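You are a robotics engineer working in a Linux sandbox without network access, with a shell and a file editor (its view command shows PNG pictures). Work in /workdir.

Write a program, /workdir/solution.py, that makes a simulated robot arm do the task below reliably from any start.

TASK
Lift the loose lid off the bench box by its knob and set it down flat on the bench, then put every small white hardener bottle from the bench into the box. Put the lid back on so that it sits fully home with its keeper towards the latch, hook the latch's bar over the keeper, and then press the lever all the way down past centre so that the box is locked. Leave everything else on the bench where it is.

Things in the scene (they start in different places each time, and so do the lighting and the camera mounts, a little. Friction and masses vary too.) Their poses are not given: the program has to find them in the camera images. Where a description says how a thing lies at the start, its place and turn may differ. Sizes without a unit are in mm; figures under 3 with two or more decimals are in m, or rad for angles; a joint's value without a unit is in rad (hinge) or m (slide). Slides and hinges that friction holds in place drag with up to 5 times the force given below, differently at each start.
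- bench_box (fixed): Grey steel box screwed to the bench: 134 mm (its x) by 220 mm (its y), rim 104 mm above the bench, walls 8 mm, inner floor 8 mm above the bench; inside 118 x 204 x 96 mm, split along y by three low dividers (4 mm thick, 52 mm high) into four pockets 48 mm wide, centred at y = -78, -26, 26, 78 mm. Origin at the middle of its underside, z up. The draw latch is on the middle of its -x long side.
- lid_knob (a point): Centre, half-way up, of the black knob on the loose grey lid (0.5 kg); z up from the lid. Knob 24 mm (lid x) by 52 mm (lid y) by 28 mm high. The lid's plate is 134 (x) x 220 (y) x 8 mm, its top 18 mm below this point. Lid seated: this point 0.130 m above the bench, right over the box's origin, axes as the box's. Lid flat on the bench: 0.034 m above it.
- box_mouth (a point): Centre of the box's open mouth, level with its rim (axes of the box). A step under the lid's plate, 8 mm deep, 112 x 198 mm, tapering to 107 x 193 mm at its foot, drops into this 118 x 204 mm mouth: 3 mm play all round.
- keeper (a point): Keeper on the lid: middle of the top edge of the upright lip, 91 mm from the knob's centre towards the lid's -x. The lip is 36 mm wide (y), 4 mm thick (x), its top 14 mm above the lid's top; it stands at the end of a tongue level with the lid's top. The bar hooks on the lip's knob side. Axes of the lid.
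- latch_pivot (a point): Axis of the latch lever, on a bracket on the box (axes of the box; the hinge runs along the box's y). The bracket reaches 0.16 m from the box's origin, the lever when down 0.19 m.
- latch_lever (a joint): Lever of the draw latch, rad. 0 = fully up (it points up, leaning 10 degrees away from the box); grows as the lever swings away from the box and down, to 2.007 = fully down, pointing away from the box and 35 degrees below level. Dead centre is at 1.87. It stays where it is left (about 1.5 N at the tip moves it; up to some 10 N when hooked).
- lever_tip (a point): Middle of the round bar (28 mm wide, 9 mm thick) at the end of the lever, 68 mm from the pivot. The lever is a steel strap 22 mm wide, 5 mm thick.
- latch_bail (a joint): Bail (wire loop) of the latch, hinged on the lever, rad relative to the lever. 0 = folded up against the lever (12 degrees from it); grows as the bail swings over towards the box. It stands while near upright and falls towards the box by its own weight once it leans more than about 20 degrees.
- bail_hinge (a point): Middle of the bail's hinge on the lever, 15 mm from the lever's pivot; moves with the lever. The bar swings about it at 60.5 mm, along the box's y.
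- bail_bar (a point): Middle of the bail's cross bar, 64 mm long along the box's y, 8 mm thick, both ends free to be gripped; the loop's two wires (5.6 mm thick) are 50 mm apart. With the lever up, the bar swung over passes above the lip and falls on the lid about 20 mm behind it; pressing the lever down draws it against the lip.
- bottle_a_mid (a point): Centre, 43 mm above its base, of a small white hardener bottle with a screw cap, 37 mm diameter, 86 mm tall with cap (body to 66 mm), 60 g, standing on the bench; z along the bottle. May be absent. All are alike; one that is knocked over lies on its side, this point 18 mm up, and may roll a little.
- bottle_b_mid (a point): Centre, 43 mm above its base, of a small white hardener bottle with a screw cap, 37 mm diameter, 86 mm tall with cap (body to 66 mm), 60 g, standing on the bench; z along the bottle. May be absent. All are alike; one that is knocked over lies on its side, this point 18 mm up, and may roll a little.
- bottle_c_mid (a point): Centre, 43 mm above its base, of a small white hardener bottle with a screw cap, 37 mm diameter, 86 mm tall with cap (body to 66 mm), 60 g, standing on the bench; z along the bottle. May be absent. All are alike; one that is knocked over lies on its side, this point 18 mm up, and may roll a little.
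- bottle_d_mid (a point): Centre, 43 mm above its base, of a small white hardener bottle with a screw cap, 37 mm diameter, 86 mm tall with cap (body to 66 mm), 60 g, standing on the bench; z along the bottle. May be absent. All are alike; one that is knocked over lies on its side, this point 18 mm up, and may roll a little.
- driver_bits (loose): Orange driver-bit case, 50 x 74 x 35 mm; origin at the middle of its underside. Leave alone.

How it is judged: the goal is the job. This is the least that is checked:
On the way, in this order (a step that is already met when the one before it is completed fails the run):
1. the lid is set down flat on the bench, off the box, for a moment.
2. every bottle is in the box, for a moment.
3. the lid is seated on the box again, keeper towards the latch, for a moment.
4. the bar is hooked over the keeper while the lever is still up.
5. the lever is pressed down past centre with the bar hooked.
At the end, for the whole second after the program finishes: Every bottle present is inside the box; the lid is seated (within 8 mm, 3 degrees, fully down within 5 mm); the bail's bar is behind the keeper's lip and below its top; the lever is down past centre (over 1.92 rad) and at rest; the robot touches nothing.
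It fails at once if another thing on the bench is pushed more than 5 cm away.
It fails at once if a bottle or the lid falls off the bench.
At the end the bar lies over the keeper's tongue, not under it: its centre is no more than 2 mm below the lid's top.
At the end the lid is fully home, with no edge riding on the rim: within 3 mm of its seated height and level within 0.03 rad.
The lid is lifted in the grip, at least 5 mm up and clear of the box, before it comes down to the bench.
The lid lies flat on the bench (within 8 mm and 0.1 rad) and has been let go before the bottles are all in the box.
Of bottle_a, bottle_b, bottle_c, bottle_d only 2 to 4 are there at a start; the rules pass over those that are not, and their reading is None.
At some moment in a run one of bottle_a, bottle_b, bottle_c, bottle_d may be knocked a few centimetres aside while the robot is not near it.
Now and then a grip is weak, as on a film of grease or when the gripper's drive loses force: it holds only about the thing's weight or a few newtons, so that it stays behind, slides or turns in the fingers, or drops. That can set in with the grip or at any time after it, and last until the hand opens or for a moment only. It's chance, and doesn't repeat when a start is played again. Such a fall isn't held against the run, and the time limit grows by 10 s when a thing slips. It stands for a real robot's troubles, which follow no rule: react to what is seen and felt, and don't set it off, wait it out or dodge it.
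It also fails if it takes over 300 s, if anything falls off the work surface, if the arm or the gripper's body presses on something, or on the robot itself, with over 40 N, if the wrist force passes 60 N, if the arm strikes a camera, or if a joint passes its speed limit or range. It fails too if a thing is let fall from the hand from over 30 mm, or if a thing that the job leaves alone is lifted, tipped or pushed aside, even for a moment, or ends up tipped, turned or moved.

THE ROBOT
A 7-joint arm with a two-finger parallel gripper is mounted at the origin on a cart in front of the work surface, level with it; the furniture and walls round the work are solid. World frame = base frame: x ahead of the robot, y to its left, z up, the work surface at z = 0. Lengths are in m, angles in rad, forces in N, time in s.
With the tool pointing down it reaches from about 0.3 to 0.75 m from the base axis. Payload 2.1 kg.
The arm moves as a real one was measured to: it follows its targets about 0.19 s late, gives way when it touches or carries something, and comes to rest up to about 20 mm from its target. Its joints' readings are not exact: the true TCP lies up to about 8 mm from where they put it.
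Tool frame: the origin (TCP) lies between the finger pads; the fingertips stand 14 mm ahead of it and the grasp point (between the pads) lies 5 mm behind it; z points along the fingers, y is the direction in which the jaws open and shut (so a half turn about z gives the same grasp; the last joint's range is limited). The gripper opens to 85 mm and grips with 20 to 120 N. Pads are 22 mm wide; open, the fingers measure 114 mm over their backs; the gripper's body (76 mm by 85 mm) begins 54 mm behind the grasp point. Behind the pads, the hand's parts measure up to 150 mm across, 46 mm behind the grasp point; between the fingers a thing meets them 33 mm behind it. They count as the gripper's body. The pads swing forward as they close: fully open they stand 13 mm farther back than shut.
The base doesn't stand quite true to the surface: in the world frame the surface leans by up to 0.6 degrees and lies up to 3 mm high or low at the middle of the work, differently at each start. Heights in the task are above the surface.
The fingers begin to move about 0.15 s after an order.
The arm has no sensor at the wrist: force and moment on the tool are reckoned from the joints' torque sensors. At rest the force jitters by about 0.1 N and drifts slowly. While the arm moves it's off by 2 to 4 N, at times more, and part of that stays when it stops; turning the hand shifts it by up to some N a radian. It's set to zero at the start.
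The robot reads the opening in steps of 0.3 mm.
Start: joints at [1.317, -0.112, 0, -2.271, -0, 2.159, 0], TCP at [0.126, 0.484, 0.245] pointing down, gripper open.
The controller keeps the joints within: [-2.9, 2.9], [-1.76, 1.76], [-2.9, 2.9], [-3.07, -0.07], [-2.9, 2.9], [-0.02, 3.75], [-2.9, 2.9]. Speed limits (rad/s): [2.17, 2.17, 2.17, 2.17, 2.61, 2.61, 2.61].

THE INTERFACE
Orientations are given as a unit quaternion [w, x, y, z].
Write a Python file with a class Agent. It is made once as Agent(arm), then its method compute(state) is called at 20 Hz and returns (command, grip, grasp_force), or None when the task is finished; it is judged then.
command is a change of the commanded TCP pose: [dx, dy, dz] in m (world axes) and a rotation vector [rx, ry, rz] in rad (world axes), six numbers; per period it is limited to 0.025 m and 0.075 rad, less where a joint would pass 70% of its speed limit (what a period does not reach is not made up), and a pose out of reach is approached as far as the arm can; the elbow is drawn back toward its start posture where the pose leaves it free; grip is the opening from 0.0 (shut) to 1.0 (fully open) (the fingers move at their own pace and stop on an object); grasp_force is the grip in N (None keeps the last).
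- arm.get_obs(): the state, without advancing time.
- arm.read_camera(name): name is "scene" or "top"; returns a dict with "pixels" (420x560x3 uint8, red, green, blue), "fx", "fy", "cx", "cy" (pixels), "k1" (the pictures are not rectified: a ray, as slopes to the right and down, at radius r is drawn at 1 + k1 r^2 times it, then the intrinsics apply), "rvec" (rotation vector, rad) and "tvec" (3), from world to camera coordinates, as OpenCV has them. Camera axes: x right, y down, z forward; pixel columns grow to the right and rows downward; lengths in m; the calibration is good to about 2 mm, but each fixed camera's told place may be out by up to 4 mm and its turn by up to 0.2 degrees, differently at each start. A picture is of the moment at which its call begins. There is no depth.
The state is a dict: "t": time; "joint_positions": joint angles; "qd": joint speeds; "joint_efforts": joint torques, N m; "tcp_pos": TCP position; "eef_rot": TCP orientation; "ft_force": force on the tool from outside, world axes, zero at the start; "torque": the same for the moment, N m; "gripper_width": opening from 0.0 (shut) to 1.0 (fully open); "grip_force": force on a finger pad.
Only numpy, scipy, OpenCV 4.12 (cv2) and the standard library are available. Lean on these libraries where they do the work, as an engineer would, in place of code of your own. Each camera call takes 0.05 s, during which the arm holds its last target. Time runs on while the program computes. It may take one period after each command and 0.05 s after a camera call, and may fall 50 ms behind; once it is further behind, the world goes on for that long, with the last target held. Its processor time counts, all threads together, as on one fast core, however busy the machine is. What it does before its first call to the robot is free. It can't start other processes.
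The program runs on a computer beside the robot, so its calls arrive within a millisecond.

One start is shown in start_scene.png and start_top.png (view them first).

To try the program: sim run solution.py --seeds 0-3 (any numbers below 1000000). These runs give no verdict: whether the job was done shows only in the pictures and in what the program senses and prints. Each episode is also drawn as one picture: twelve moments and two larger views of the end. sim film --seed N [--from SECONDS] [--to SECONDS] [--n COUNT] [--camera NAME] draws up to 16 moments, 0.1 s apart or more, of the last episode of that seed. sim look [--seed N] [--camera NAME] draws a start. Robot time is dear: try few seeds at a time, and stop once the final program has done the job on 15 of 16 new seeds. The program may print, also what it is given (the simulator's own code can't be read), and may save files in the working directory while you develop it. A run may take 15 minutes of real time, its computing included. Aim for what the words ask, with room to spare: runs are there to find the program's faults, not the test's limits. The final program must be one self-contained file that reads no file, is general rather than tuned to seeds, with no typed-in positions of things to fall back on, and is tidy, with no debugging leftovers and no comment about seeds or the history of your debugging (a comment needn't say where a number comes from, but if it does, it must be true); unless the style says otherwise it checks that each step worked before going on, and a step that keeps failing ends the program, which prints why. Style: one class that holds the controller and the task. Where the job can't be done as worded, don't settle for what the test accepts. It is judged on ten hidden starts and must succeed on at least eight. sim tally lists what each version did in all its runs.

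View /workdir/start_scene.png

View /workdir/start_top.png

```bash
cd /workdir; ls -la; sim --help; nproc; python3 -c "import cv2,scipy,numpy,sys;print(cv2.__version__,scipy.__version__,numpy.__version__,sys.version)"; python3 -c "import matplotlib"
```

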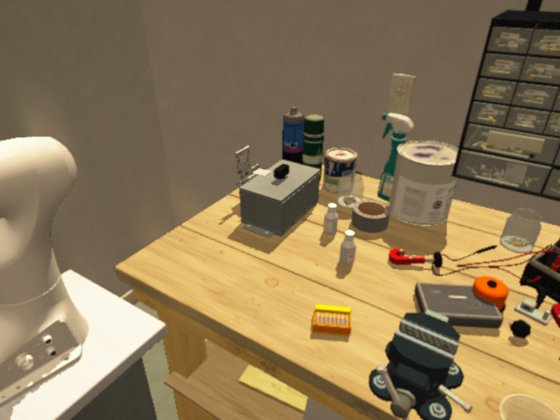

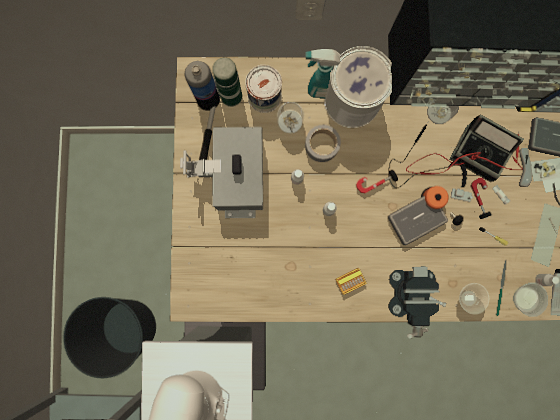

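```text
total 700
drwxr-xr-x  3 agent agent   4096 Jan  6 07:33 .
drwxr-xr-x 23 root  root    4096 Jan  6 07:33 ..
drwxr-xr-x  2 agent agent   4096 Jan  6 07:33 pics
-rw-r--r--  1 agent agent 368251 Jan  1  1970 start_scene.png
-rw-r--r--  1 agent agent 335401 Jan  1  1970 start_top.png
usage: sim [-h] {run,look,film,tally} ...

positional arguments:
  {run,look,film,tally}

options:
  -h, --help            show this help message and exit
4
4.12.0 1.16.1 2.3.5 3.13.15 (main, Aug  5 2026, 12:25:43) [GCC 15.3.0]
Traceback (most recent call last):
  File "<string>", line 1, in <module>
    import matplotlib
ModuleNotFoundError: No module named 'matplotlib'
```

```bash
cd /workdir; for c in run look film tally; do sim $c --help; done; ls pics; sim tally; time sim look --seed 1; ls pics
```

```text
usage: sim run [-h] [--seeds SEEDS] [--film] program

positional arguments:
  program

options:
  -h, --help     show this help message and exit
  --seeds SEEDS
  --film
usage: sim look [-h] [--seed SEED] [--camera CAMERA]

options:
  -h, --help       show this help message and exit
  --seed SEED
  --camera CAMERA
usage: sim film [-h] [--seed SEED] [--from START] [--to STOP] [--n N]
                [--camera CAMERA]

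options:
  -h, --help       show this help message and exit
  --seed SEED
  --from START
  --to STOP
  --n N
  --camera CAMERA
usage: sim tally [-h] [program]

positional arguments:
  program

options:
  -h, --help  show this help message and exit
no runs yet
picture: /workdir/pics/look_1.png
look_1.png

real	0m5.148s
user	0m0.021s
sys	0m0.009s
```

View /workdir/pics/look_1.png

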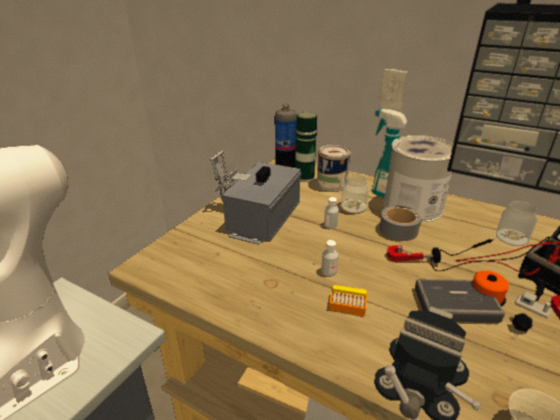

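```bash
cd /workdir; mkdir -p data dev; cat > dev/grab.py <<'E'
import numpy as np, pickle, time, os
class Agent:
    def __init__(s, arm):
        s.arm=arm
    def compute(s, st):
        d={'st':st}
        for n in ('scene','top'):
            d[n]=s.arm.read_camera(n)
        d['top2']=s.arm.read_camera('top')
        d['scene2']=s.arm.read_camera('scene')
        fn='/workdir/data/g_%d.pkl'%time.time_ns()
        pickle.dump(d,open(fn,'wb'))
        print(fn, st, {n:{k:v for k,v in d[n].items() if k!='pixels'} for n in ('scene','top')})
        return None
E
time sim run dev/grab.py --seeds 0-11; ls data pics
```

```text
seed 0: ran (1.5 s)
  peaks (forces smoothed over 0.04 s; joint_speed as a share of its limit): {'wrist_N': 0.03, 'joint_speed': 0.0}
  printed:
    /workdir/data/g_1799220831278980485.pkl {'t': 0.0, 'joint_positions': array([ 1.31699637e+00, -1.06924238e-01,  7.40265914e-06, -2.26996193e+00,
           -1.56774765e-07,  2.15924366e+00,  7.30894280e-06]), 'qd': array([-2.35349128e-03, -1.01941034e-03, -1.75288612e-03, -7.00250728e-05,
            1.10347291e-03,  4.30413093e-03,  6.64536811e-04]), 'joint_efforts': array([-6.68398623e-02, -2.68422766e+01, -1.56686099e-01,  2.27018744e+01,
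            5.73893905e-01,  2.53096228e+00,  2.50970323e-02]), 'tcp_pos': array([0.12552564, 0.48393386, 0.24336012]), 'eef_rot': array([ 0.00116122,  0.79091066,  0.61192869, -0.00150008]), 'ft_force': array([0., 0., 0.]), 'torque': array([-0.00216594, -0.00140101, -0.00325792]), 'grip_force': 0.0, 'gripper_width': 0.999976580796253} {'scene': {'fx': 406.04769981129954, 'fy': 406.04769981129954, 'cx': 280.6197772721503, 'cy': 210.48737934171527, 'k1': 0.03244787220557621, 'rvec': array([ 1.87516125, -1.10983792,  0.58072062]), 'tvec': array([-0.44274345,  0.25641875,  0.78349982])}, 'top': {'fx': 500.0311398627692, 'fy': 500.0311398627692, 'cx': 279.30569675153123, 'cy': 219.6997623282609, 'k1': -0.08415570790410273, 'rvec': array([ 2.18513182, -2.17649799,  0.07854653]), 'tvec': array([-0.22227433,  0.49160677,  1.39928175])}}
seed 1: ran (1.5 s)
  peaks (forces smoothed over 0.04 s; joint_speed as a share of its limit): {'wrist_N': 0.03, 'joint_speed': 0.0}
  printed:
    /workdir/data/g_1799220829889892909.pkl {'t': 0.0, 'joint_positions': array([ 1.31700076e+00, -1.06904266e-01,  1.04372593e-06, -2.26996390e+00,
            1.12375777e-06,  2.15925960e+00, -1.92149628e-06]), 'qd': array([-0.00192797, -0.00052501,  0.00272041,  0.0017486 ,  0.00143625,
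            0.00220951,  0.00131447]), 'joint_efforts': array([-2.38820486e-01, -2.66144719e+01, -3.32940089e-01,  2.28065869e+01,
            6.01700861e-01,  2.55949084e+00,  2.53476279e-02]), 'tcp_pos': array([0.12552671, 0.48393528, 0.24335063]), 'eef_rot': array([ 0.00116236,  0.79090864,  0.61193129, -0.001503  ]), 'ft_force': array([0., 0., 0.]), 'torque': array([ 0.00321494, -0.00735564,  0.00217624]), 'grip_force': 0.0, 'gripper_width': 0.999976580796253} {'scene': {'fx': 406.04769981129954, 'fy': 406.04769981129954, 'cx': 280.6197772721503, 'cy': 210.48737934171527, 'k1': 0.03244787220557621, 'rvec': array([ 1.89665071, -1.09055094,  0.59691387]), 'tvec': array([-0.44361007,  0.26391555,  0.76435431])}, 'top': {'fx': 500.0311398627692, 'fy': 500.0311398627692, 'cx': 279.30569675153123, 'cy': 219.6997623282609, 'k1': -0.08415570790410273, 'rvec': array([ 2.18235636, -2.22454619,  0.05632277]), 'tvec': array([-0.23189324,  0.46424014,  1.40613071])}}
seed 2: ran (1.5 s)
  peaks (forces smoothed over 0.04 s; joint_speed as a share of its limit): {'wrist_N': 0.03, 'joint_speed': 0.0}
  printed:
    /workdir/data/g_1799220831427380155.pkl {'t': 0.0, 'joint_positions': array([ 1.31700700e+00, -1.06923529e-01,  4.04548955e-06, -2.26996308e+00,
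           -3.93612485e-06,  2.15925885e+00,  1.13001920e-06]), 'qd': array([ 0.00149187,  0.00104616,  0.00138729, -0.00169354,  0.00115169,
            0.00042312,  0.00013501]), 'joint_efforts': array([-2.48567419e-02, -2.68846856e+01, -1.40560196e-01,  2.26852664e+01,
            5.81635771e-01,  2.52896987e+00, -6.96929006e-03]), 'tcp_pos': array([0.12552359, 0.48393802, 0.24336056]), 'eef_rot': array([ 0.00115824,  0.79090591,  0.61193486, -0.00149396]), 'ft_force': array([0., 0., 0.]), 'torque': array([ 0.00080967,  0.00422411, -0.00230061]), 'grip_force': 0.0, 'gripper_width': 0.999976580796253} {'scene': {'fx': 406.04769981129954, 'fy': 406.04769981129954, 'cx': 280.6197772721503, 'cy': 210.48737934171527, 'k1': 0.03244787220557621, 'rvec': array([ 1.89827112, -1.0865895 ,  0.60242674]), 'tvec': array([-0.45446847,  0.24086797,  0.78984239])}, 'top': {'fx': 500.0311398627692, 'fy': 500.0311398627692, 'cx': 279.30569675153123, 'cy': 219.6997623282609, 'k1': -0.08415570790410273, 'rvec': array([ 2.14634124, -2.21060431,  0.06934349]), 'tvec': array([-0.21874306,  0.48221896,  1.42275113])}}
seed 3: ran (1.5 s)
  peaks (forces smoothed over 0.04 s; joint_speed as a share of its limit): {'wrist_N': 0.03, 'joint_speed': 0.0}
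  printed:
    /workdir/data/g_1799220831330116808.pkl {'t': 0.0, 'joint_positions': array([ 1.31700275e+00, -1.06921148e-01, -5.76574291e-07, -2.26996387e+00,
            7.25911442e-06,  2.15925355e+00,  2.51120882e-06]), 'qd': array([ 1.87644697e-04,  1.42171150e-03, -6.97164308e-04, -1.13590722e-03,
           -6.88819978e-05, -8.43961039e-04,  7.69643421e-05]), 'joint_efforts': array([  0.23768487, -26.82487323,   0.1296423 ,  22.67503992,
             0.58377902,   2.54979753,   0.02999912]), 'tcp_pos': array([0.12552546, 0.48393551, 0.24335856]), 'eef_rot': array([ 0.00115695,  0.79091094,  0.61192835, -0.00150031]), 'ft_force': array([0., 0., 0.]), 'torque': array([-0.00213969, -0.00297455, -0.0045486 ]), 'grip_force': 0.0, 'gripper_width': 0.999976580796253} {'scene': {'fx': 406.04769981129954, 'fy': 406.04769981129954, 'cx': 280.6197772721503, 'cy': 210.48737934171527, 'k1': 0.03244787220557621, 'rvec': array([ 1.91395309, -1.03281513,  0.6167526 ]), 'tvec': array([-0.4427801 ,  0.23781321,  0.78344609])}, 'top': {'fx': 500.0311398627692, 'fy': 500.0311398627692, 'cx': 279.30569675153123, 'cy': 219.6997623282609, 'k1': -0.08415570790410273, 'rvec': array([ 2.16893819, -2.19684051,  0.06779014]), 'tvec': array([-0.22549907,  0.47441512,  1.4170611 ])}}
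seed 4: ran (1.5 s)
  peaks (forces smoothed over 0.04 s; joint_speed as a share of its limit): {'wrist_N': 0.04, 'joint_speed': 0.0}
  printed:
    /workdir/data/g_1799220835753841921.pkl {'t': 0.0, 'joint_positions': array([ 1.31700205e+00, -1.06903167e-01,  2.41994160e-06, -2.26995657e+00,
            2.32696446e-06,  2.15925720e+00, -7.51688602e-06]), 'qd': array([-0.00060212, -0.00085873, -0.00106394,  0.0002713 ,  0.00067301,
            0.00068985,  0.00014622]), 'joint_efforts': array([-1.63994057e-01, -2.66516603e+01, -2.97081910e-01,  2.27821270e+01,
            5.70211159e-01,  2.59015988e+00, -1.34129825e-02]), 'tcp_pos': array([0.12552581, 0.48393788, 0.24335318]), 'eef_rot': array([ 0.00116084,  0.79090633,  0.61193429, -0.00150174]), 'ft_force': array([0., 0., 0.]), 'torque': array([ 0.00844865, -0.00606817,  0.00907288]), 'grip_force': 0.0, 'gripper_width': 0.999976580796253} {'scene': {'fx': 406.04769981129954, 'fy': 406.04769981129954, 'cx': 280.6197772721503, 'cy': 210.48737934171527, 'k1': 0.03244787220557621, 'rvec': array([ 1.92328459, -1.10980372,  0.59897338]), 'tvec': array([-0.44877924,  0.25621181,  0.78024586])}, 'top': {'fx': 500.0311398627692, 'fy': 500.0311398627692, 'cx': 279.30569675153123, 'cy': 219.6997623282609, 'k1': -0.08415570790410273, 'rvec': array([ 2.15457808, -2.22298872,  0.08965007]), 'tvec': array([-0.22777549,  0.50638821,  1.39206734])}}
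seed 5: ran (1.5 s)
  peaks (forces smoothed over 0.04 s; joint_speed as a share of its limit): {'wrist_N': 0.04, 'joint_speed': 0.0}
  printed:
    /workdir/data/g_1799220837343188335.pkl {'t': 0.0, 'joint_positions': array([ 1.31700310e+00, -1.06930396e-01,  1.40464560e-06, -2.26997087e+00,
            2.99594527e-06,  2.15924597e+00, -8.75450614e-06]), 'qd': array([-0.00113499, -0.00205112,  0.00087866, -0.00034905,  0.00124885,
           -0.00278455, -0.0016609 ]), 'joint_efforts': array([ -0.06112339, -26.94317264,  -0.17385739,  22.63456179,
             0.56113274,   2.51932478,   0.03710994]), 'tcp_pos': array([0.12552405, 0.48393166, 0.24335936]), 'eef_rot': array([ 0.00116006,  0.79090605,  0.61193465, -0.00150128]), 'ft_force': array([0., 0., 0.]), 'torque': array([-0.00071401,  0.00191117,  0.00306363]), 'grip_force': 0.0, 'gripper_width': 0.999976580796253} {'scene': {'fx': 406.04769981129954, 'fy': 406.04769981129954, 'cx': 280.6197772721503, 'cy': 210.48737934171527, 'k1': 0.03244787220557621, 'rvec': array([ 1.85053726, -1.09593317,  0.6117944 ]), 'tvec': array([-0.43590056,  0.28456201,  0.75281384])}, 'top': {'fx': 500.0311398627692, 'fy': 500.0311398627692, 'cx': 279.30569675153123, 'cy': 219.6997623282609, 'k1': -0.08415570790410273, 'rvec': array([ 2.15557612, -2.1964299 ,  0.08488158]), 'tvec': array([-0.22707507,  0.4871375 ,  1.41786267])}}
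seed 6: ran (1.5 s)
  peaks (forces smoothed over 0.04 s; joint_speed as a share of its limit): {'wrist_N': 0.05, 'joint_speed': 0.0}
  printed:
    /workdir/data/g_1799220837694346468.pkl {'t': 0.0, 'joint_positions': array([ 1.31699571e+00, -1.06914763e-01,  1.01446405e-06, -2.26996304e+00,
           -5.64545010e-06,  2.15926158e+00, -7.26931459e-07]), 'qd': array([ 2.14838417e-04, -1.30077938e-03, -5.16748945e-04,  1.45727587e-03,
            6.21978683e-04, -4.75704016e-04,  6.49601497e-05]), 'joint_efforts': array([-1.90124977e-01, -2.66784579e+01, -3.27232215e-01,  2.27547577e+01,
            5.50142679e-01,  2.55990160e+00,  4.64071069e-03]), 'tcp_pos': array([0.12553076, 0.48393612, 0.24335644]), 'eef_rot': array([ 0.00116049,  0.79090942,  0.61193031, -0.001496  ]), 'ft_force': array([0., 0., 0.]), 'torque': array([0.00371693, 0.00135263, 0.00172394]), 'grip_force': 0.0, 'gripper_width': 0.999976580796253} {'scene': {'fx': 406.04769981129954, 'fy': 406.04769981129954, 'cx': 280.6197772721503, 'cy': 210.48737934171527, 'k1': 0.03244787220557621, 'rvec': array([ 1.88920679, -1.11654772,  0.58657462]), 'tvec': array([-0.43608574,  0.28792336,  0.77195153])}, 'top': {'fx': 500.0311398627692, 'fy': 500.0311398627692, 'cx': 279.30569675153123, 'cy': 219.6997623282609, 'k1': -0.08415570790410273, 'rvec': array([ 2.21117538, -2.16117399,  0.06150703]), 'tvec': array([-0.25248885,  0.46648849,  1.43049041])}}
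seed 7: ran (1.5 s)
  peaks (forces smoothed over 0.04 s; joint_speed as a share of its limit): {'wrist_N': 0.03, 'joint_speed': 0.0}
  printed:
    /workdir/data/g_1799220838037704851.pkl {'t': 0.0, 'joint_positions': array([ 1.31699735e+00, -1.06926941e-01,  2.34845555e-07, -2.26997327e+00,
            2.22091935e-06,  2.15924769e+00, -9.14567018e-07]), 'qd': array([ 9.79028447e-05,  8.20415274e-05,  2.01874540e-03, -1.61259107e-03,
            8.92947334e-04,  1.40085809e-03, -8.55914532e-04]), 'joint_efforts': array([ 1.05067955e-01, -2.69512749e+01, -8.35842532e-02,  2.27014144e+01,
            5.65171964e-01,  2.49112685e+00,  2.68497613e-02]), 'tcp_pos': array([0.1255273 , 0.48392995, 0.24335669]), 'eef_rot': array([ 0.00116153,  0.79091043,  0.61192899, -0.00150275]), 'ft_force': array([0., 0., 0.]), 'torque': array([-0.00453716,  0.00303847,  0.0082314 ]), 'grip_force': 0.0, 'gripper_width': 0.999976580796253} {'scene': {'fx': 406.04769981129954, 'fy': 406.04769981129954, 'cx': 280.6197772721503, 'cy': 210.48737934171527, 'k1': 0.03244787220557621, 'rvec': array([ 1.83773691, -1.10127324,  0.62482751]), 'tvec': array([-0.45072115,  0.27526542,  0.76854194])}, 'top': {'fx': 500.0311398627692, 'fy': 500.0311398627692, 'cx': 279.30569675153123, 'cy': 219.6997623282609, 'k1': -0.08415570790410273, 'rvec': array([ 2.18165571, -2.2173151 ,  0.08756519]), 'tvec': array([-0.2506723 ,  0.47170163,  1.39280354])}}
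seed 8: ran (1.5 s)
  peaks (forces smoothed over 0.04 s; joint_speed as a share of its limit): {'wrist_N': 0.03, 'joint_speed': 0.0}
  printed:
    /workdir/data/g_1799220846632233741.pkl {'t': 0.0, 'joint_positions': array([ 1.31700091e+00, -1.06909257e-01, -7.32978186e-06, -2.26995780e+00,
            5.37695155e-06,  2.15926378e+00,  3.56837635e-06]), 'qd': array([ 0.0001091 , -0.00017281,  0.00044173,  0.0008167 ,  0.00097735,
           -0.00163215, -0.00208668]), 'joint_efforts': array([-5.77525454e-02, -2.66926219e+01, -2.30370253e-01,  2.27336198e+01,
            5.90034256e-01,  2.55079933e+00, -1.45717372e-04]), 'tcp_pos': array([0.12553091, 0.48393841, 0.24335624]), 'eef_rot': array([ 0.00115593,  0.79091356,  0.61192496, -0.00149831]), 'ft_force': array([0., 0., 0.]), 'torque': array([-0.00092937,  0.00499871, -0.00531625]), 'grip_force': 0.0, 'gripper_width': 0.999976580796253} {'scene': {'fx': 406.04769981129954, 'fy': 406.04769981129954, 'cx': 280.6197772721503, 'cy': 210.48737934171527, 'k1': 0.03244787220557621, 'rvec': array([ 1.88527276, -1.0923402 ,  0.63857036]), 'tvec': array([-0.45083815,  0.26885204,  0.77932219])}, 'top': {'fx': 500.0311398627692, 'fy': 500.0311398627692, 'cx': 279.30569675153123, 'cy': 219.6997623282609, 'k1': -0.08415570790410273, 'rvec': array([ 2.15449658, -2.21504081,  0.10724122]), 'tvec': array([-0.22980354,  0.49268142,  1.40360765])}}
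seed 9: ran (1.5 s)
  peaks (forces smoothed over 0.04 s; joint_speed as a share of its limit): {'wrist_N': 0.06, 'joint_speed': 0.0}
  printed:
    /workdir/data/g_1799220845349439209.pkl {'t': 0.0, 'joint_positions': array([ 1.31700667e+00, -1.06906015e-01,  8.69918222e-06, -2.26995108e+00,
           -5.18633363e-06,  2.15926148e+00,  8.57832064e-07]), 'qd': array([-6.74374977e-04, -3.25302673e-05,  4.84182460e-04, -2.63724370e-04,
            3.63177594e-04,  8.98145551e-04,  3.40120747e-04]), 'joint_efforts': array([-2.00204785e-01, -2.66048919e+01, -2.60406437e-01,  2.28011032e+01,
            5.63498775e-01,  2.53612811e+00, -1.64945797e-02]), 'tcp_pos': array([0.12552279, 0.48394244, 0.24335745]), 'eef_rot': array([ 0.00115973,  0.7909043 ,  0.61193694, -0.00149463]), 'ft_force': array([0., 0., 0.]), 'torque': array([ 0.00176712,  0.00522389, -0.00030398]), 'grip_force': 0.0, 'gripper_width': 0.999976580796253} {'scene': {'fx': 406.04769981129954, 'fy': 406.04769981129954, 'cx': 280.6197772721503, 'cy': 210.48737934171527, 'k1': 0.03244787220557621, 'rvec': array([ 1.87705789, -1.12254923,  0.62181458]), 'tvec': array([-0.44080083,  0.26813229,  0.75438073])}, 'top': {'fx': 500.0311398627692, 'fy': 500.0311398627692, 'cx': 279.30569675153123, 'cy': 219.6997623282609, 'k1': -0.08415570790410273, 'rvec': array([ 2.18735744, -2.16431149,  0.07630855]), 'tvec': array([-0.22161541,  0.48088311,  1.4171404 ])}}
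seed 10: ran (1.5 s)
  peaks (forces smoothed over 0.04 s; joint_speed as a share of its limit): {'wrist_N': 0.03, 'joint_speed': 0.0}
  printed:
    /workdir/data/g_1799220845059822968.pkl {'t': 0.0, 'joint_positions': array([ 1.31700066e+00, -1.06908327e-01,  1.49370242e-06, -2.26995810e+00,
            3.39245859e-06,  2.15925125e+00, -3.91941170e-06]), 'qd': array([ 0.00152472, -0.00106762,  0.00098591,  0.0001166 ,  0.00038283,
           -0.00090462, -0.00124681]), 'joint_efforts': array([-1.93860016e-01, -2.67210389e+01, -3.41486976e-01,  2.27023392e+01,
            5.95354488e-01,  2.55238640e+00, -1.65869899e-02]), 'tcp_pos': array([0.1255263 , 0.48393594, 0.24335455]), 'eef_rot': array([ 0.00116116,  0.79090831,  0.61193172, -0.00150296]), 'ft_force': array([0., 0., 0.]), 'torque': array([ 0.0051743 , -0.00526484,  0.00421791]), 'grip_force': 0.0, 'gripper_width': 0.999976580796253} {'scene': {'fx': 406.04769981129954, 'fy': 406.04769981129954, 'cx': 280.6197772721503, 'cy': 210.48737934171527, 'k1': 0.03244787220557621, 'rvec': array([ 1.893169  , -1.08343955,  0.63365136]), 'tvec': array([-0.45053828,  0.24817011,  0.77028381])}, 'top': {'fx': 500.0311398627692, 'fy': 500.0311398627692, 'cx': 279.30569675153123, 'cy': 219.6997623282609, 'k1': -0.08415570790410273, 'rvec': array([ 2.16318922, -2.22584377,  0.08050545]), 'tvec': array([-0.24165489,  0.48221469,  1.42842993])}}
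seed 11: ran (1.5 s)
  peaks (forces smoothed over 0.04 s; joint_speed as a share of its limit): {'wrist_N': 0.03, 'joint_speed': 0.0}
  printed:
    /workdir/data/g_1799220845448785818.pkl {'t': 0.0, 'joint_positions': array([ 1.31700644e+00, -1.06907271e-01, -5.12013784e-06, -2.26997318e+00,
            3.90504396e-06,  2.15926349e+00, -6.69063977e-07]), 'qd': array([-0.00216068, -0.00252484, -0.00057199, -0.00144515, -0.00068346,
           -0.00110118, -0.0016675 ]), 'joint_efforts': array([ 1.42754839e-01, -2.66415983e+01, -5.50475502e-02,  2.27881835e+01,
            5.46411052e-01,  2.51386601e+00,  1.18259825e-02]), 'tcp_pos': array([0.12552578, 0.48393292, 0.24334828]), 'eef_rot': array([ 0.00116191,  0.79090964,  0.61193001, -0.00150485]), 'ft_force': array([0., 0., 0.]), 'torque': array([ 0.00102591, -0.00769996, -0.00525396]), 'grip_force': 0.0, 'gripper_width': 0.999976580796253} {'scene': {'fx': 406.04769981129954, 'fy': 406.04769981129954, 'cx': 280.6197772721503, 'cy': 210.48737934171527, 'k1': 0.03244787220557621, 'rvec': array([ 1.91864744, -1.06515194,  0.6184438 ]), 'tvec': array([-0.43086046,  0.24107653,  0.7898564 ])}, 'top': {'fx': 500.0311398627692, 'fy': 500.0311398627692, 'cx': 279.30569675153123, 'cy': 219.6997623282609, 'k1': -0.08415570790410273, 'rvec': array([ 2.18283922, -2.16163525,  0.11003371]), 'tvec': array([-0.23540858,  0.49452324,  1.37730025])}}
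12 run
data:
g_1799220829889892909.pkl
g_1799220831278980485.pkl
g_1799220831330116808.pkl
g_1799220831427380155.pkl
g_1799220835753841921.pkl
g_1799220837343188335.pkl
g_1799220837694346468.pkl
g_1799220838037704851.pkl
g_1799220845059822968.pkl
g_1799220845349439209.pkl
g_1799220845448785818.pkl
g_1799220846632233741.pkl

pics:
look_1.png

real	0m21.622s
user	0m0.038s
sys	0m0.006s
```

```bash
cd /workdir; cd data; i=0; for f in 1799220831278980485 1799220829889892909 1799220831427380155 1799220831330116808 1799220835753841921 1799220837343188335 1799220837694346468 1799220838037704851 1799220846632233741 1799220845349439209 1799220845059822968 1799220845448785818; do mv g_$f.pkl s$i.pkl; i=$((i+1)); done; cd ..
cat > dev/mont.py <<'E'
import pickle,cv2,numpy as np
D=[pickle.load(open(f'data/s{i}.pkl','rb')) for i in range(12)]
for n,(x0,y0,x1,y1) in dict(top=(150,50,430,330),scene=(150,90,450,350)).items():
    ims=[cv2.resize(d[n]['pixels'][y0:y1,x0:x1,::-1],None,fx=1.7,fy=1.7,interpolation=cv2.INTER_CUBIC) for d in D]
    cv2.imwrite(f'pics/m_{n}.png',np.vstack([np.hstack(ims[i:i+4]) for i in (0,4,8)]))
for n in ('top','scene'):
    d=D[0]; R=cv2.Rodrigues(d[n]['rvec'])[0]; print(-R.T@d[n]['tvec'], np.std(d[n]['pixels'].astype(float)-d[n+'2']['pixels']))
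E
python3 dev/mont.py
```

View /workdir/pics/m_top.png

View /workdir/pics/m_scene.png

```text
[ 0.38497976 -0.22609028  1.4316935 ] 1.5671554524572642
[-0.23273723 -0.66614973  0.61459109] 2.3210968865467123
```

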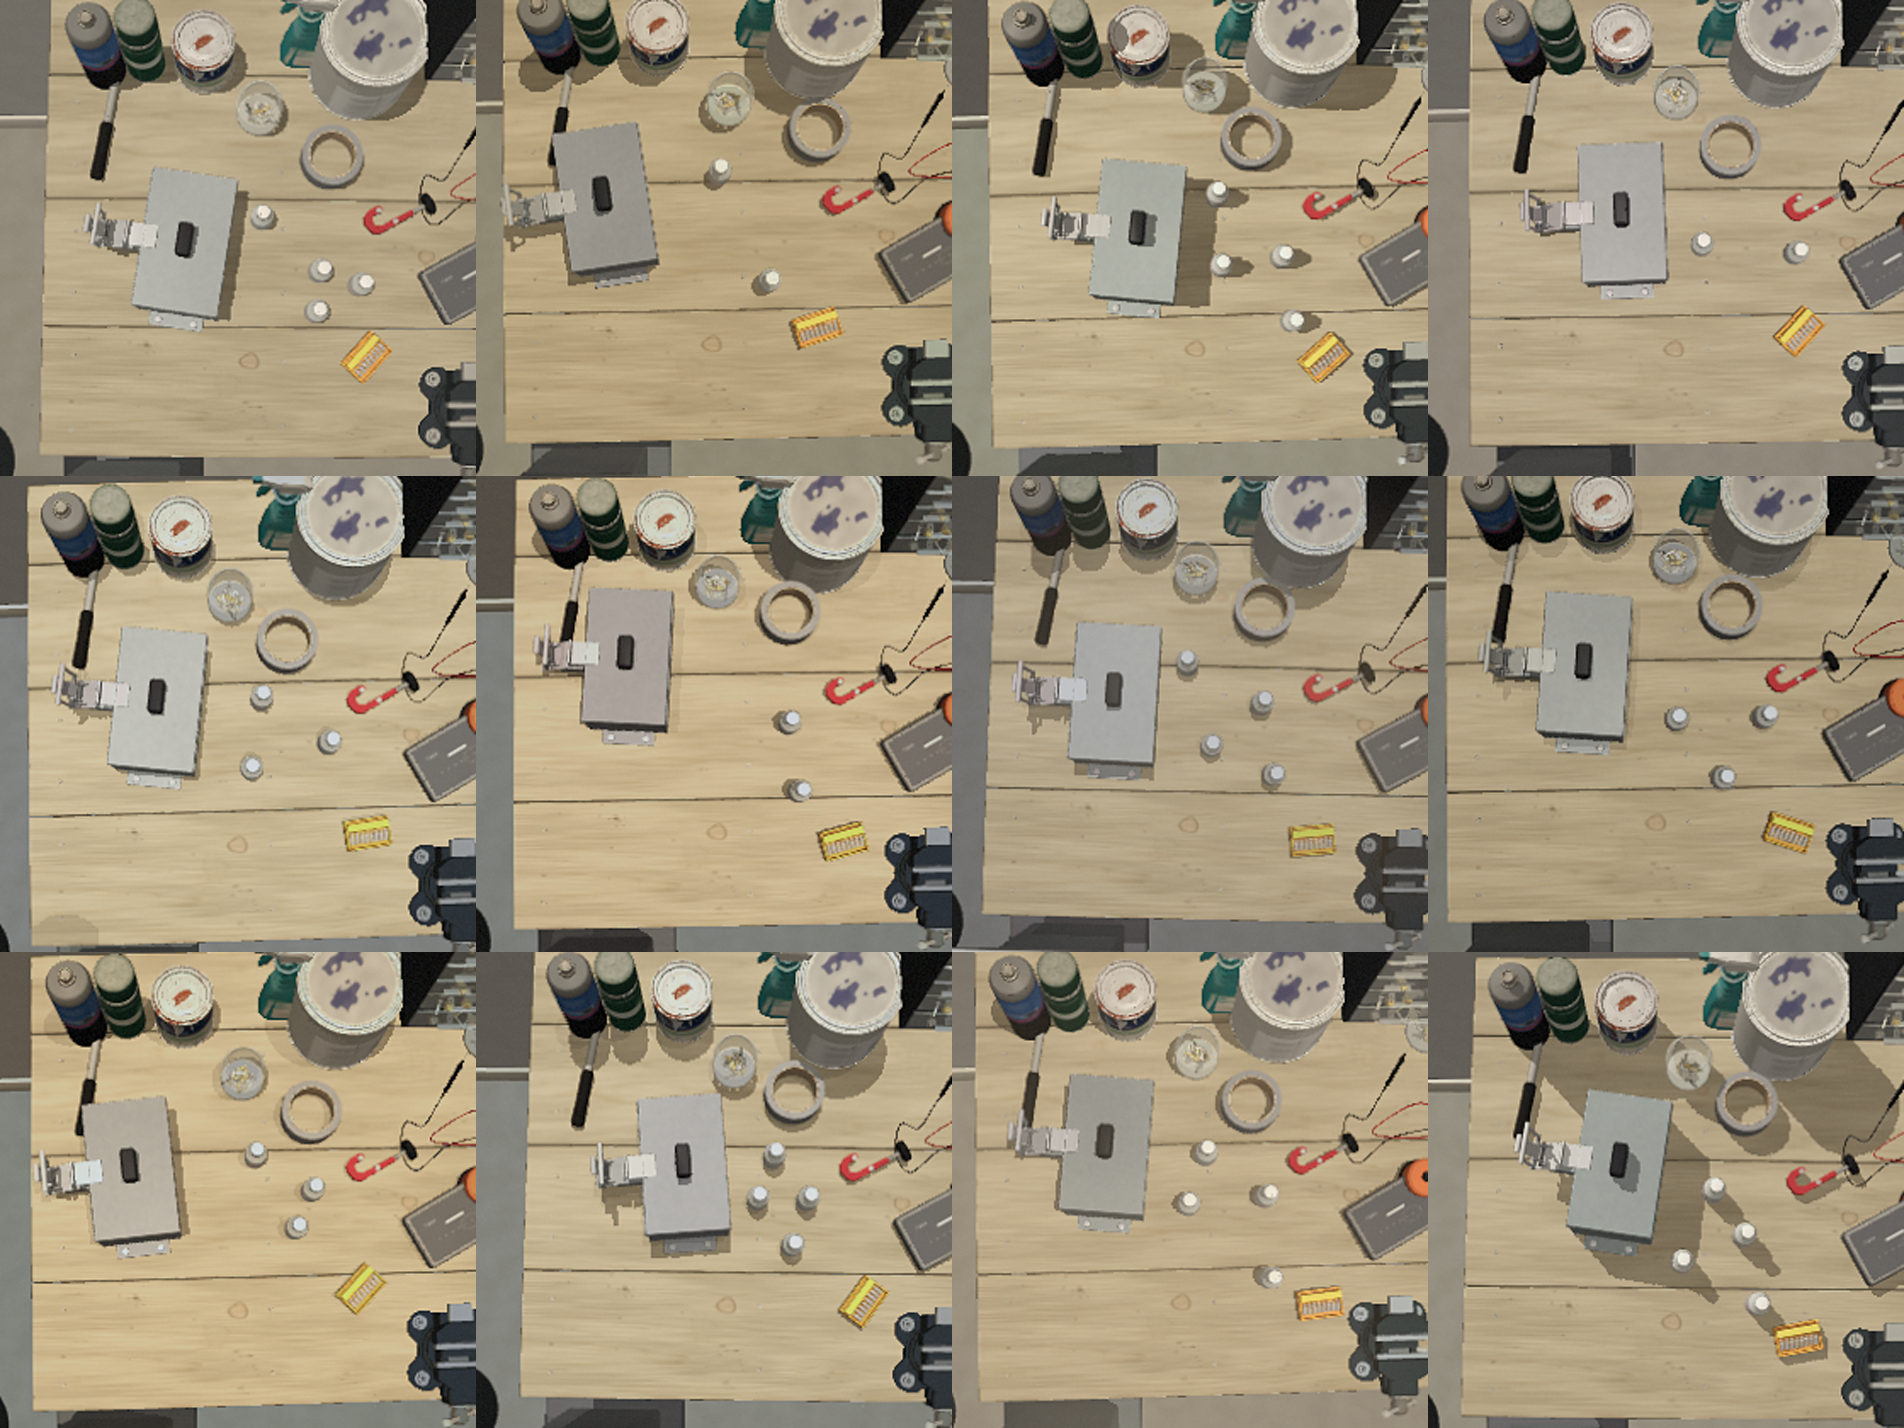

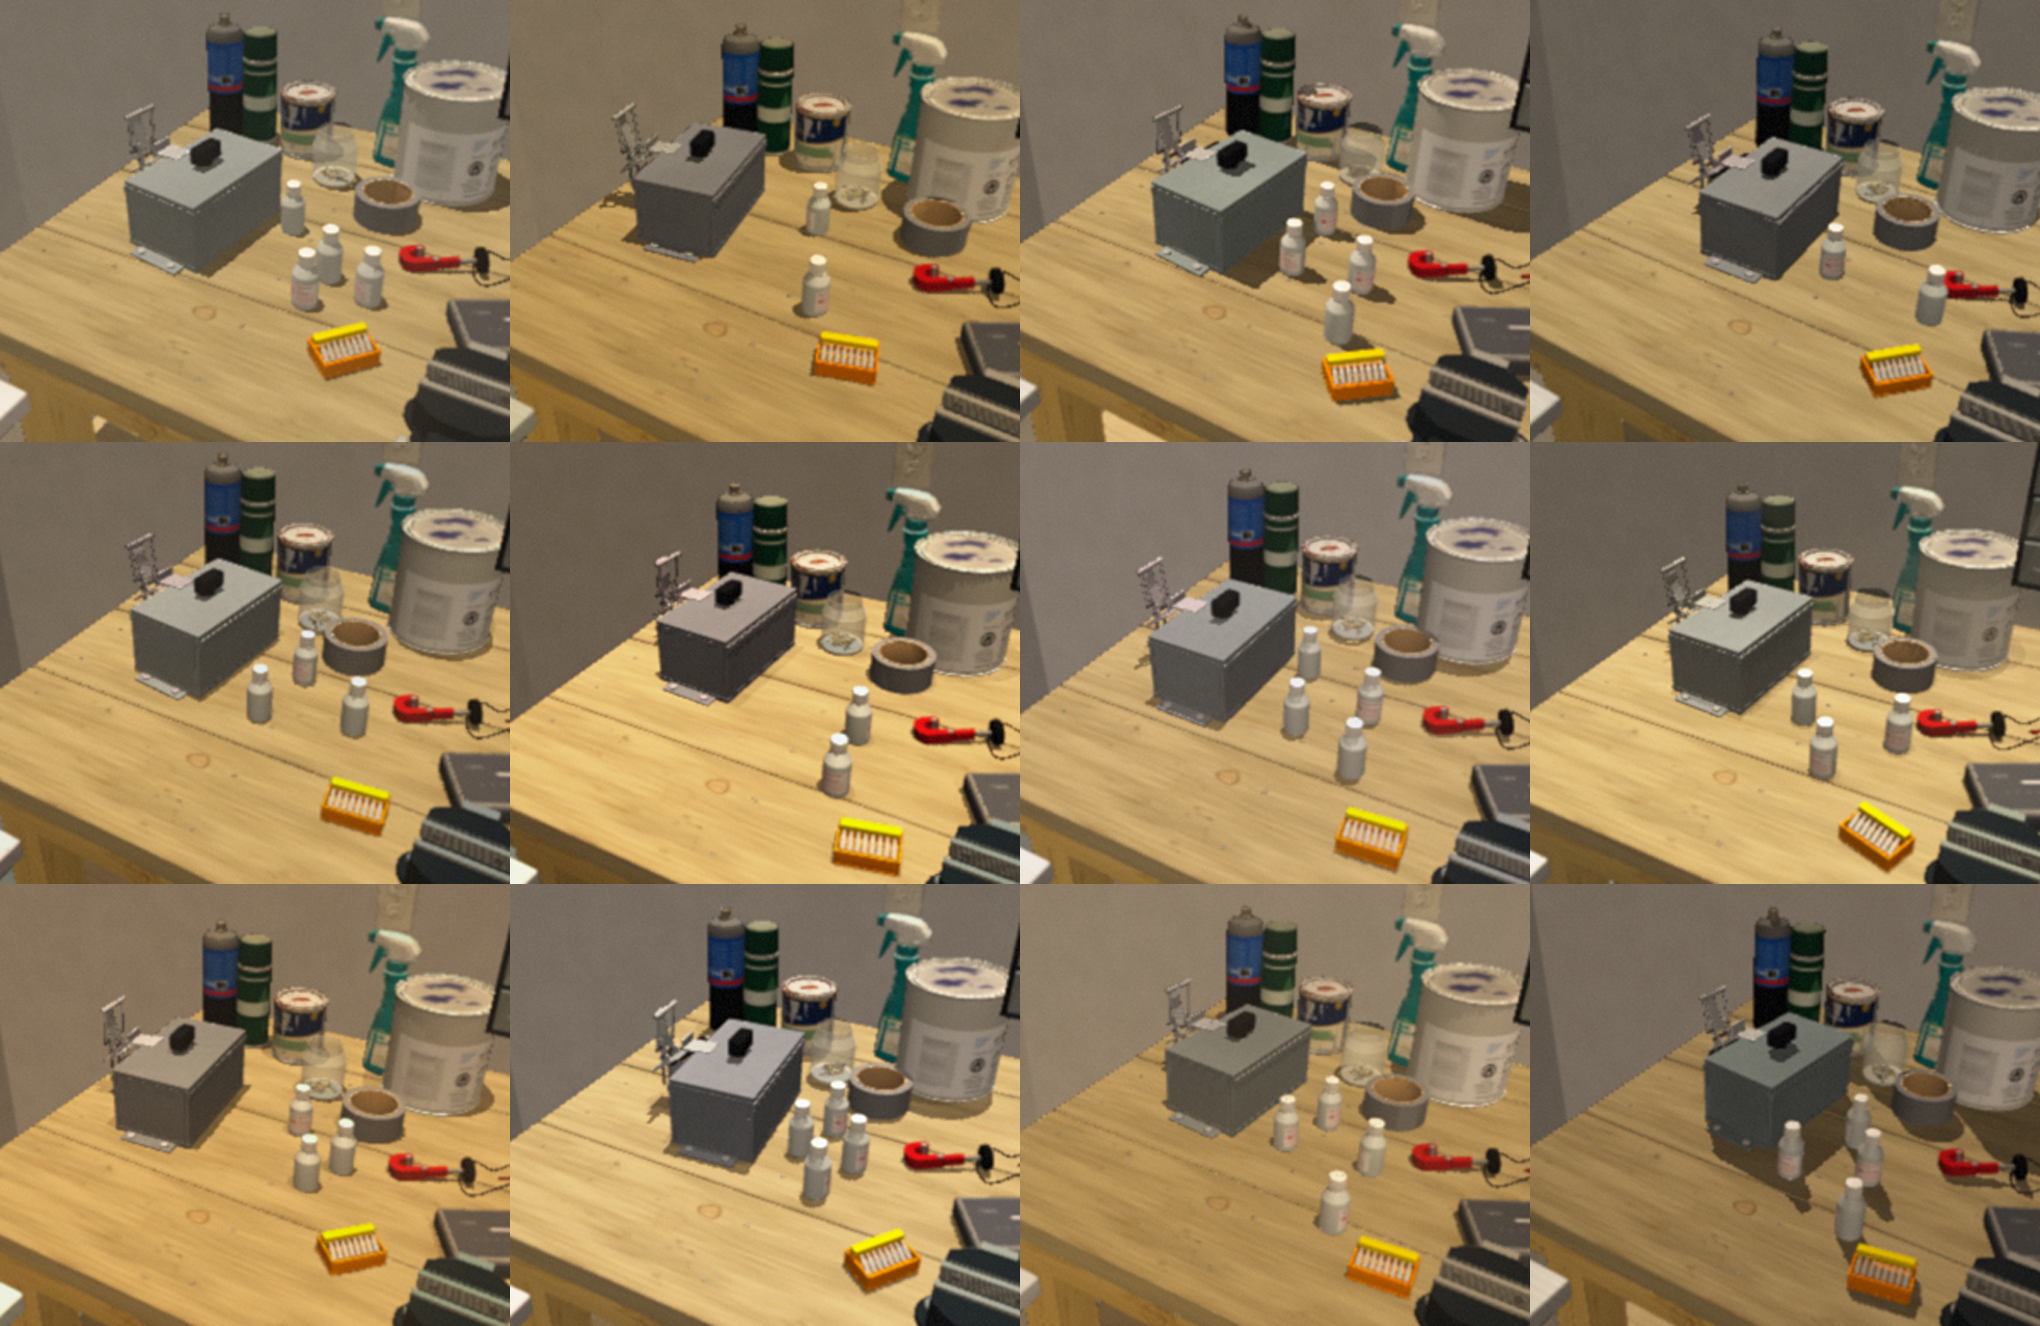

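```bash
cd /workdir; cat > dev/u.py <<'E'
import pickle,cv2,numpy as np
def load(i): return pickle.load(open(f'/workdir/data/s{i}.pkl','rb'))
def proj(c,P):
    R=cv2.Rodrigues(c['rvec'])[0]; q=np.asarray(P)@R.T+c['tvec']; s=q[...,:2]/q[...,2:]
    s=s*(1+c['k1']*(s**2).sum(-1,keepdims=True)); return s*[c['fx'],c['fy']]+[c['cx'],c['cy']]
def rect(c,z,res=0.001,x=(0.15,0.95),y=(-0.55,0.3)):
    X,Y=np.meshgrid(np.arange(x[1],x[0],-res),np.arange(y[1],y[0],-res),indexing='ij')
    uv=proj(c,np.dstack([X,Y,np.full_like(X,z)])).astype('f4')
    return cv2.remap(c['pixels'][...,::-1],uv[...,0],uv[...,1],cv2.INTER_CUBIC)
E
cat > dev/v.py <<'E'
from u import *
d=load(0); im=rect(d['top'],0.0)
for x in np.arange(.2,.95,.1): r=int((0.95-x)*1000); cv2.line(im,(0,r),(850,r),(255,0,0)); cv2.putText(im,'%.1f'%x,(0,r),0,.5,(255,255,255))
for y in np.arange(-.5,.3,.1): r=int((0.3-y)*1000); cv2.line(im,(r,0),(r,850),(255,0,0)); cv2.putText(im,'%.1f'%y,(r,15),0,.5,(255,255,255))
cv2.imwrite('pics/a.png',im)
ims=[]
for i in (0,1,6,9):
    d=load(i)
    c={0:((218,180),(235,172)),1:((182,168),(228,172)),6:((186,172),(232,178)),9:((228,176),(245,180))}[i]
    ims.append(np.vstack([cv2.resize(d[n]['pixels'][p[1]-30:p[1]+30,p[0]-20:p[0]+40,::-1],None,fx=8,fy=8,interpolation=cv2.INTER_CUBIC) for n,p in zip(('top','scene'),c)]))
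cv2.imwrite('pics/b.png',np.hstack(ims))
E
python3 dev/v.py
```

View /workdir/pics/a.png

View /workdir/pics/b.png

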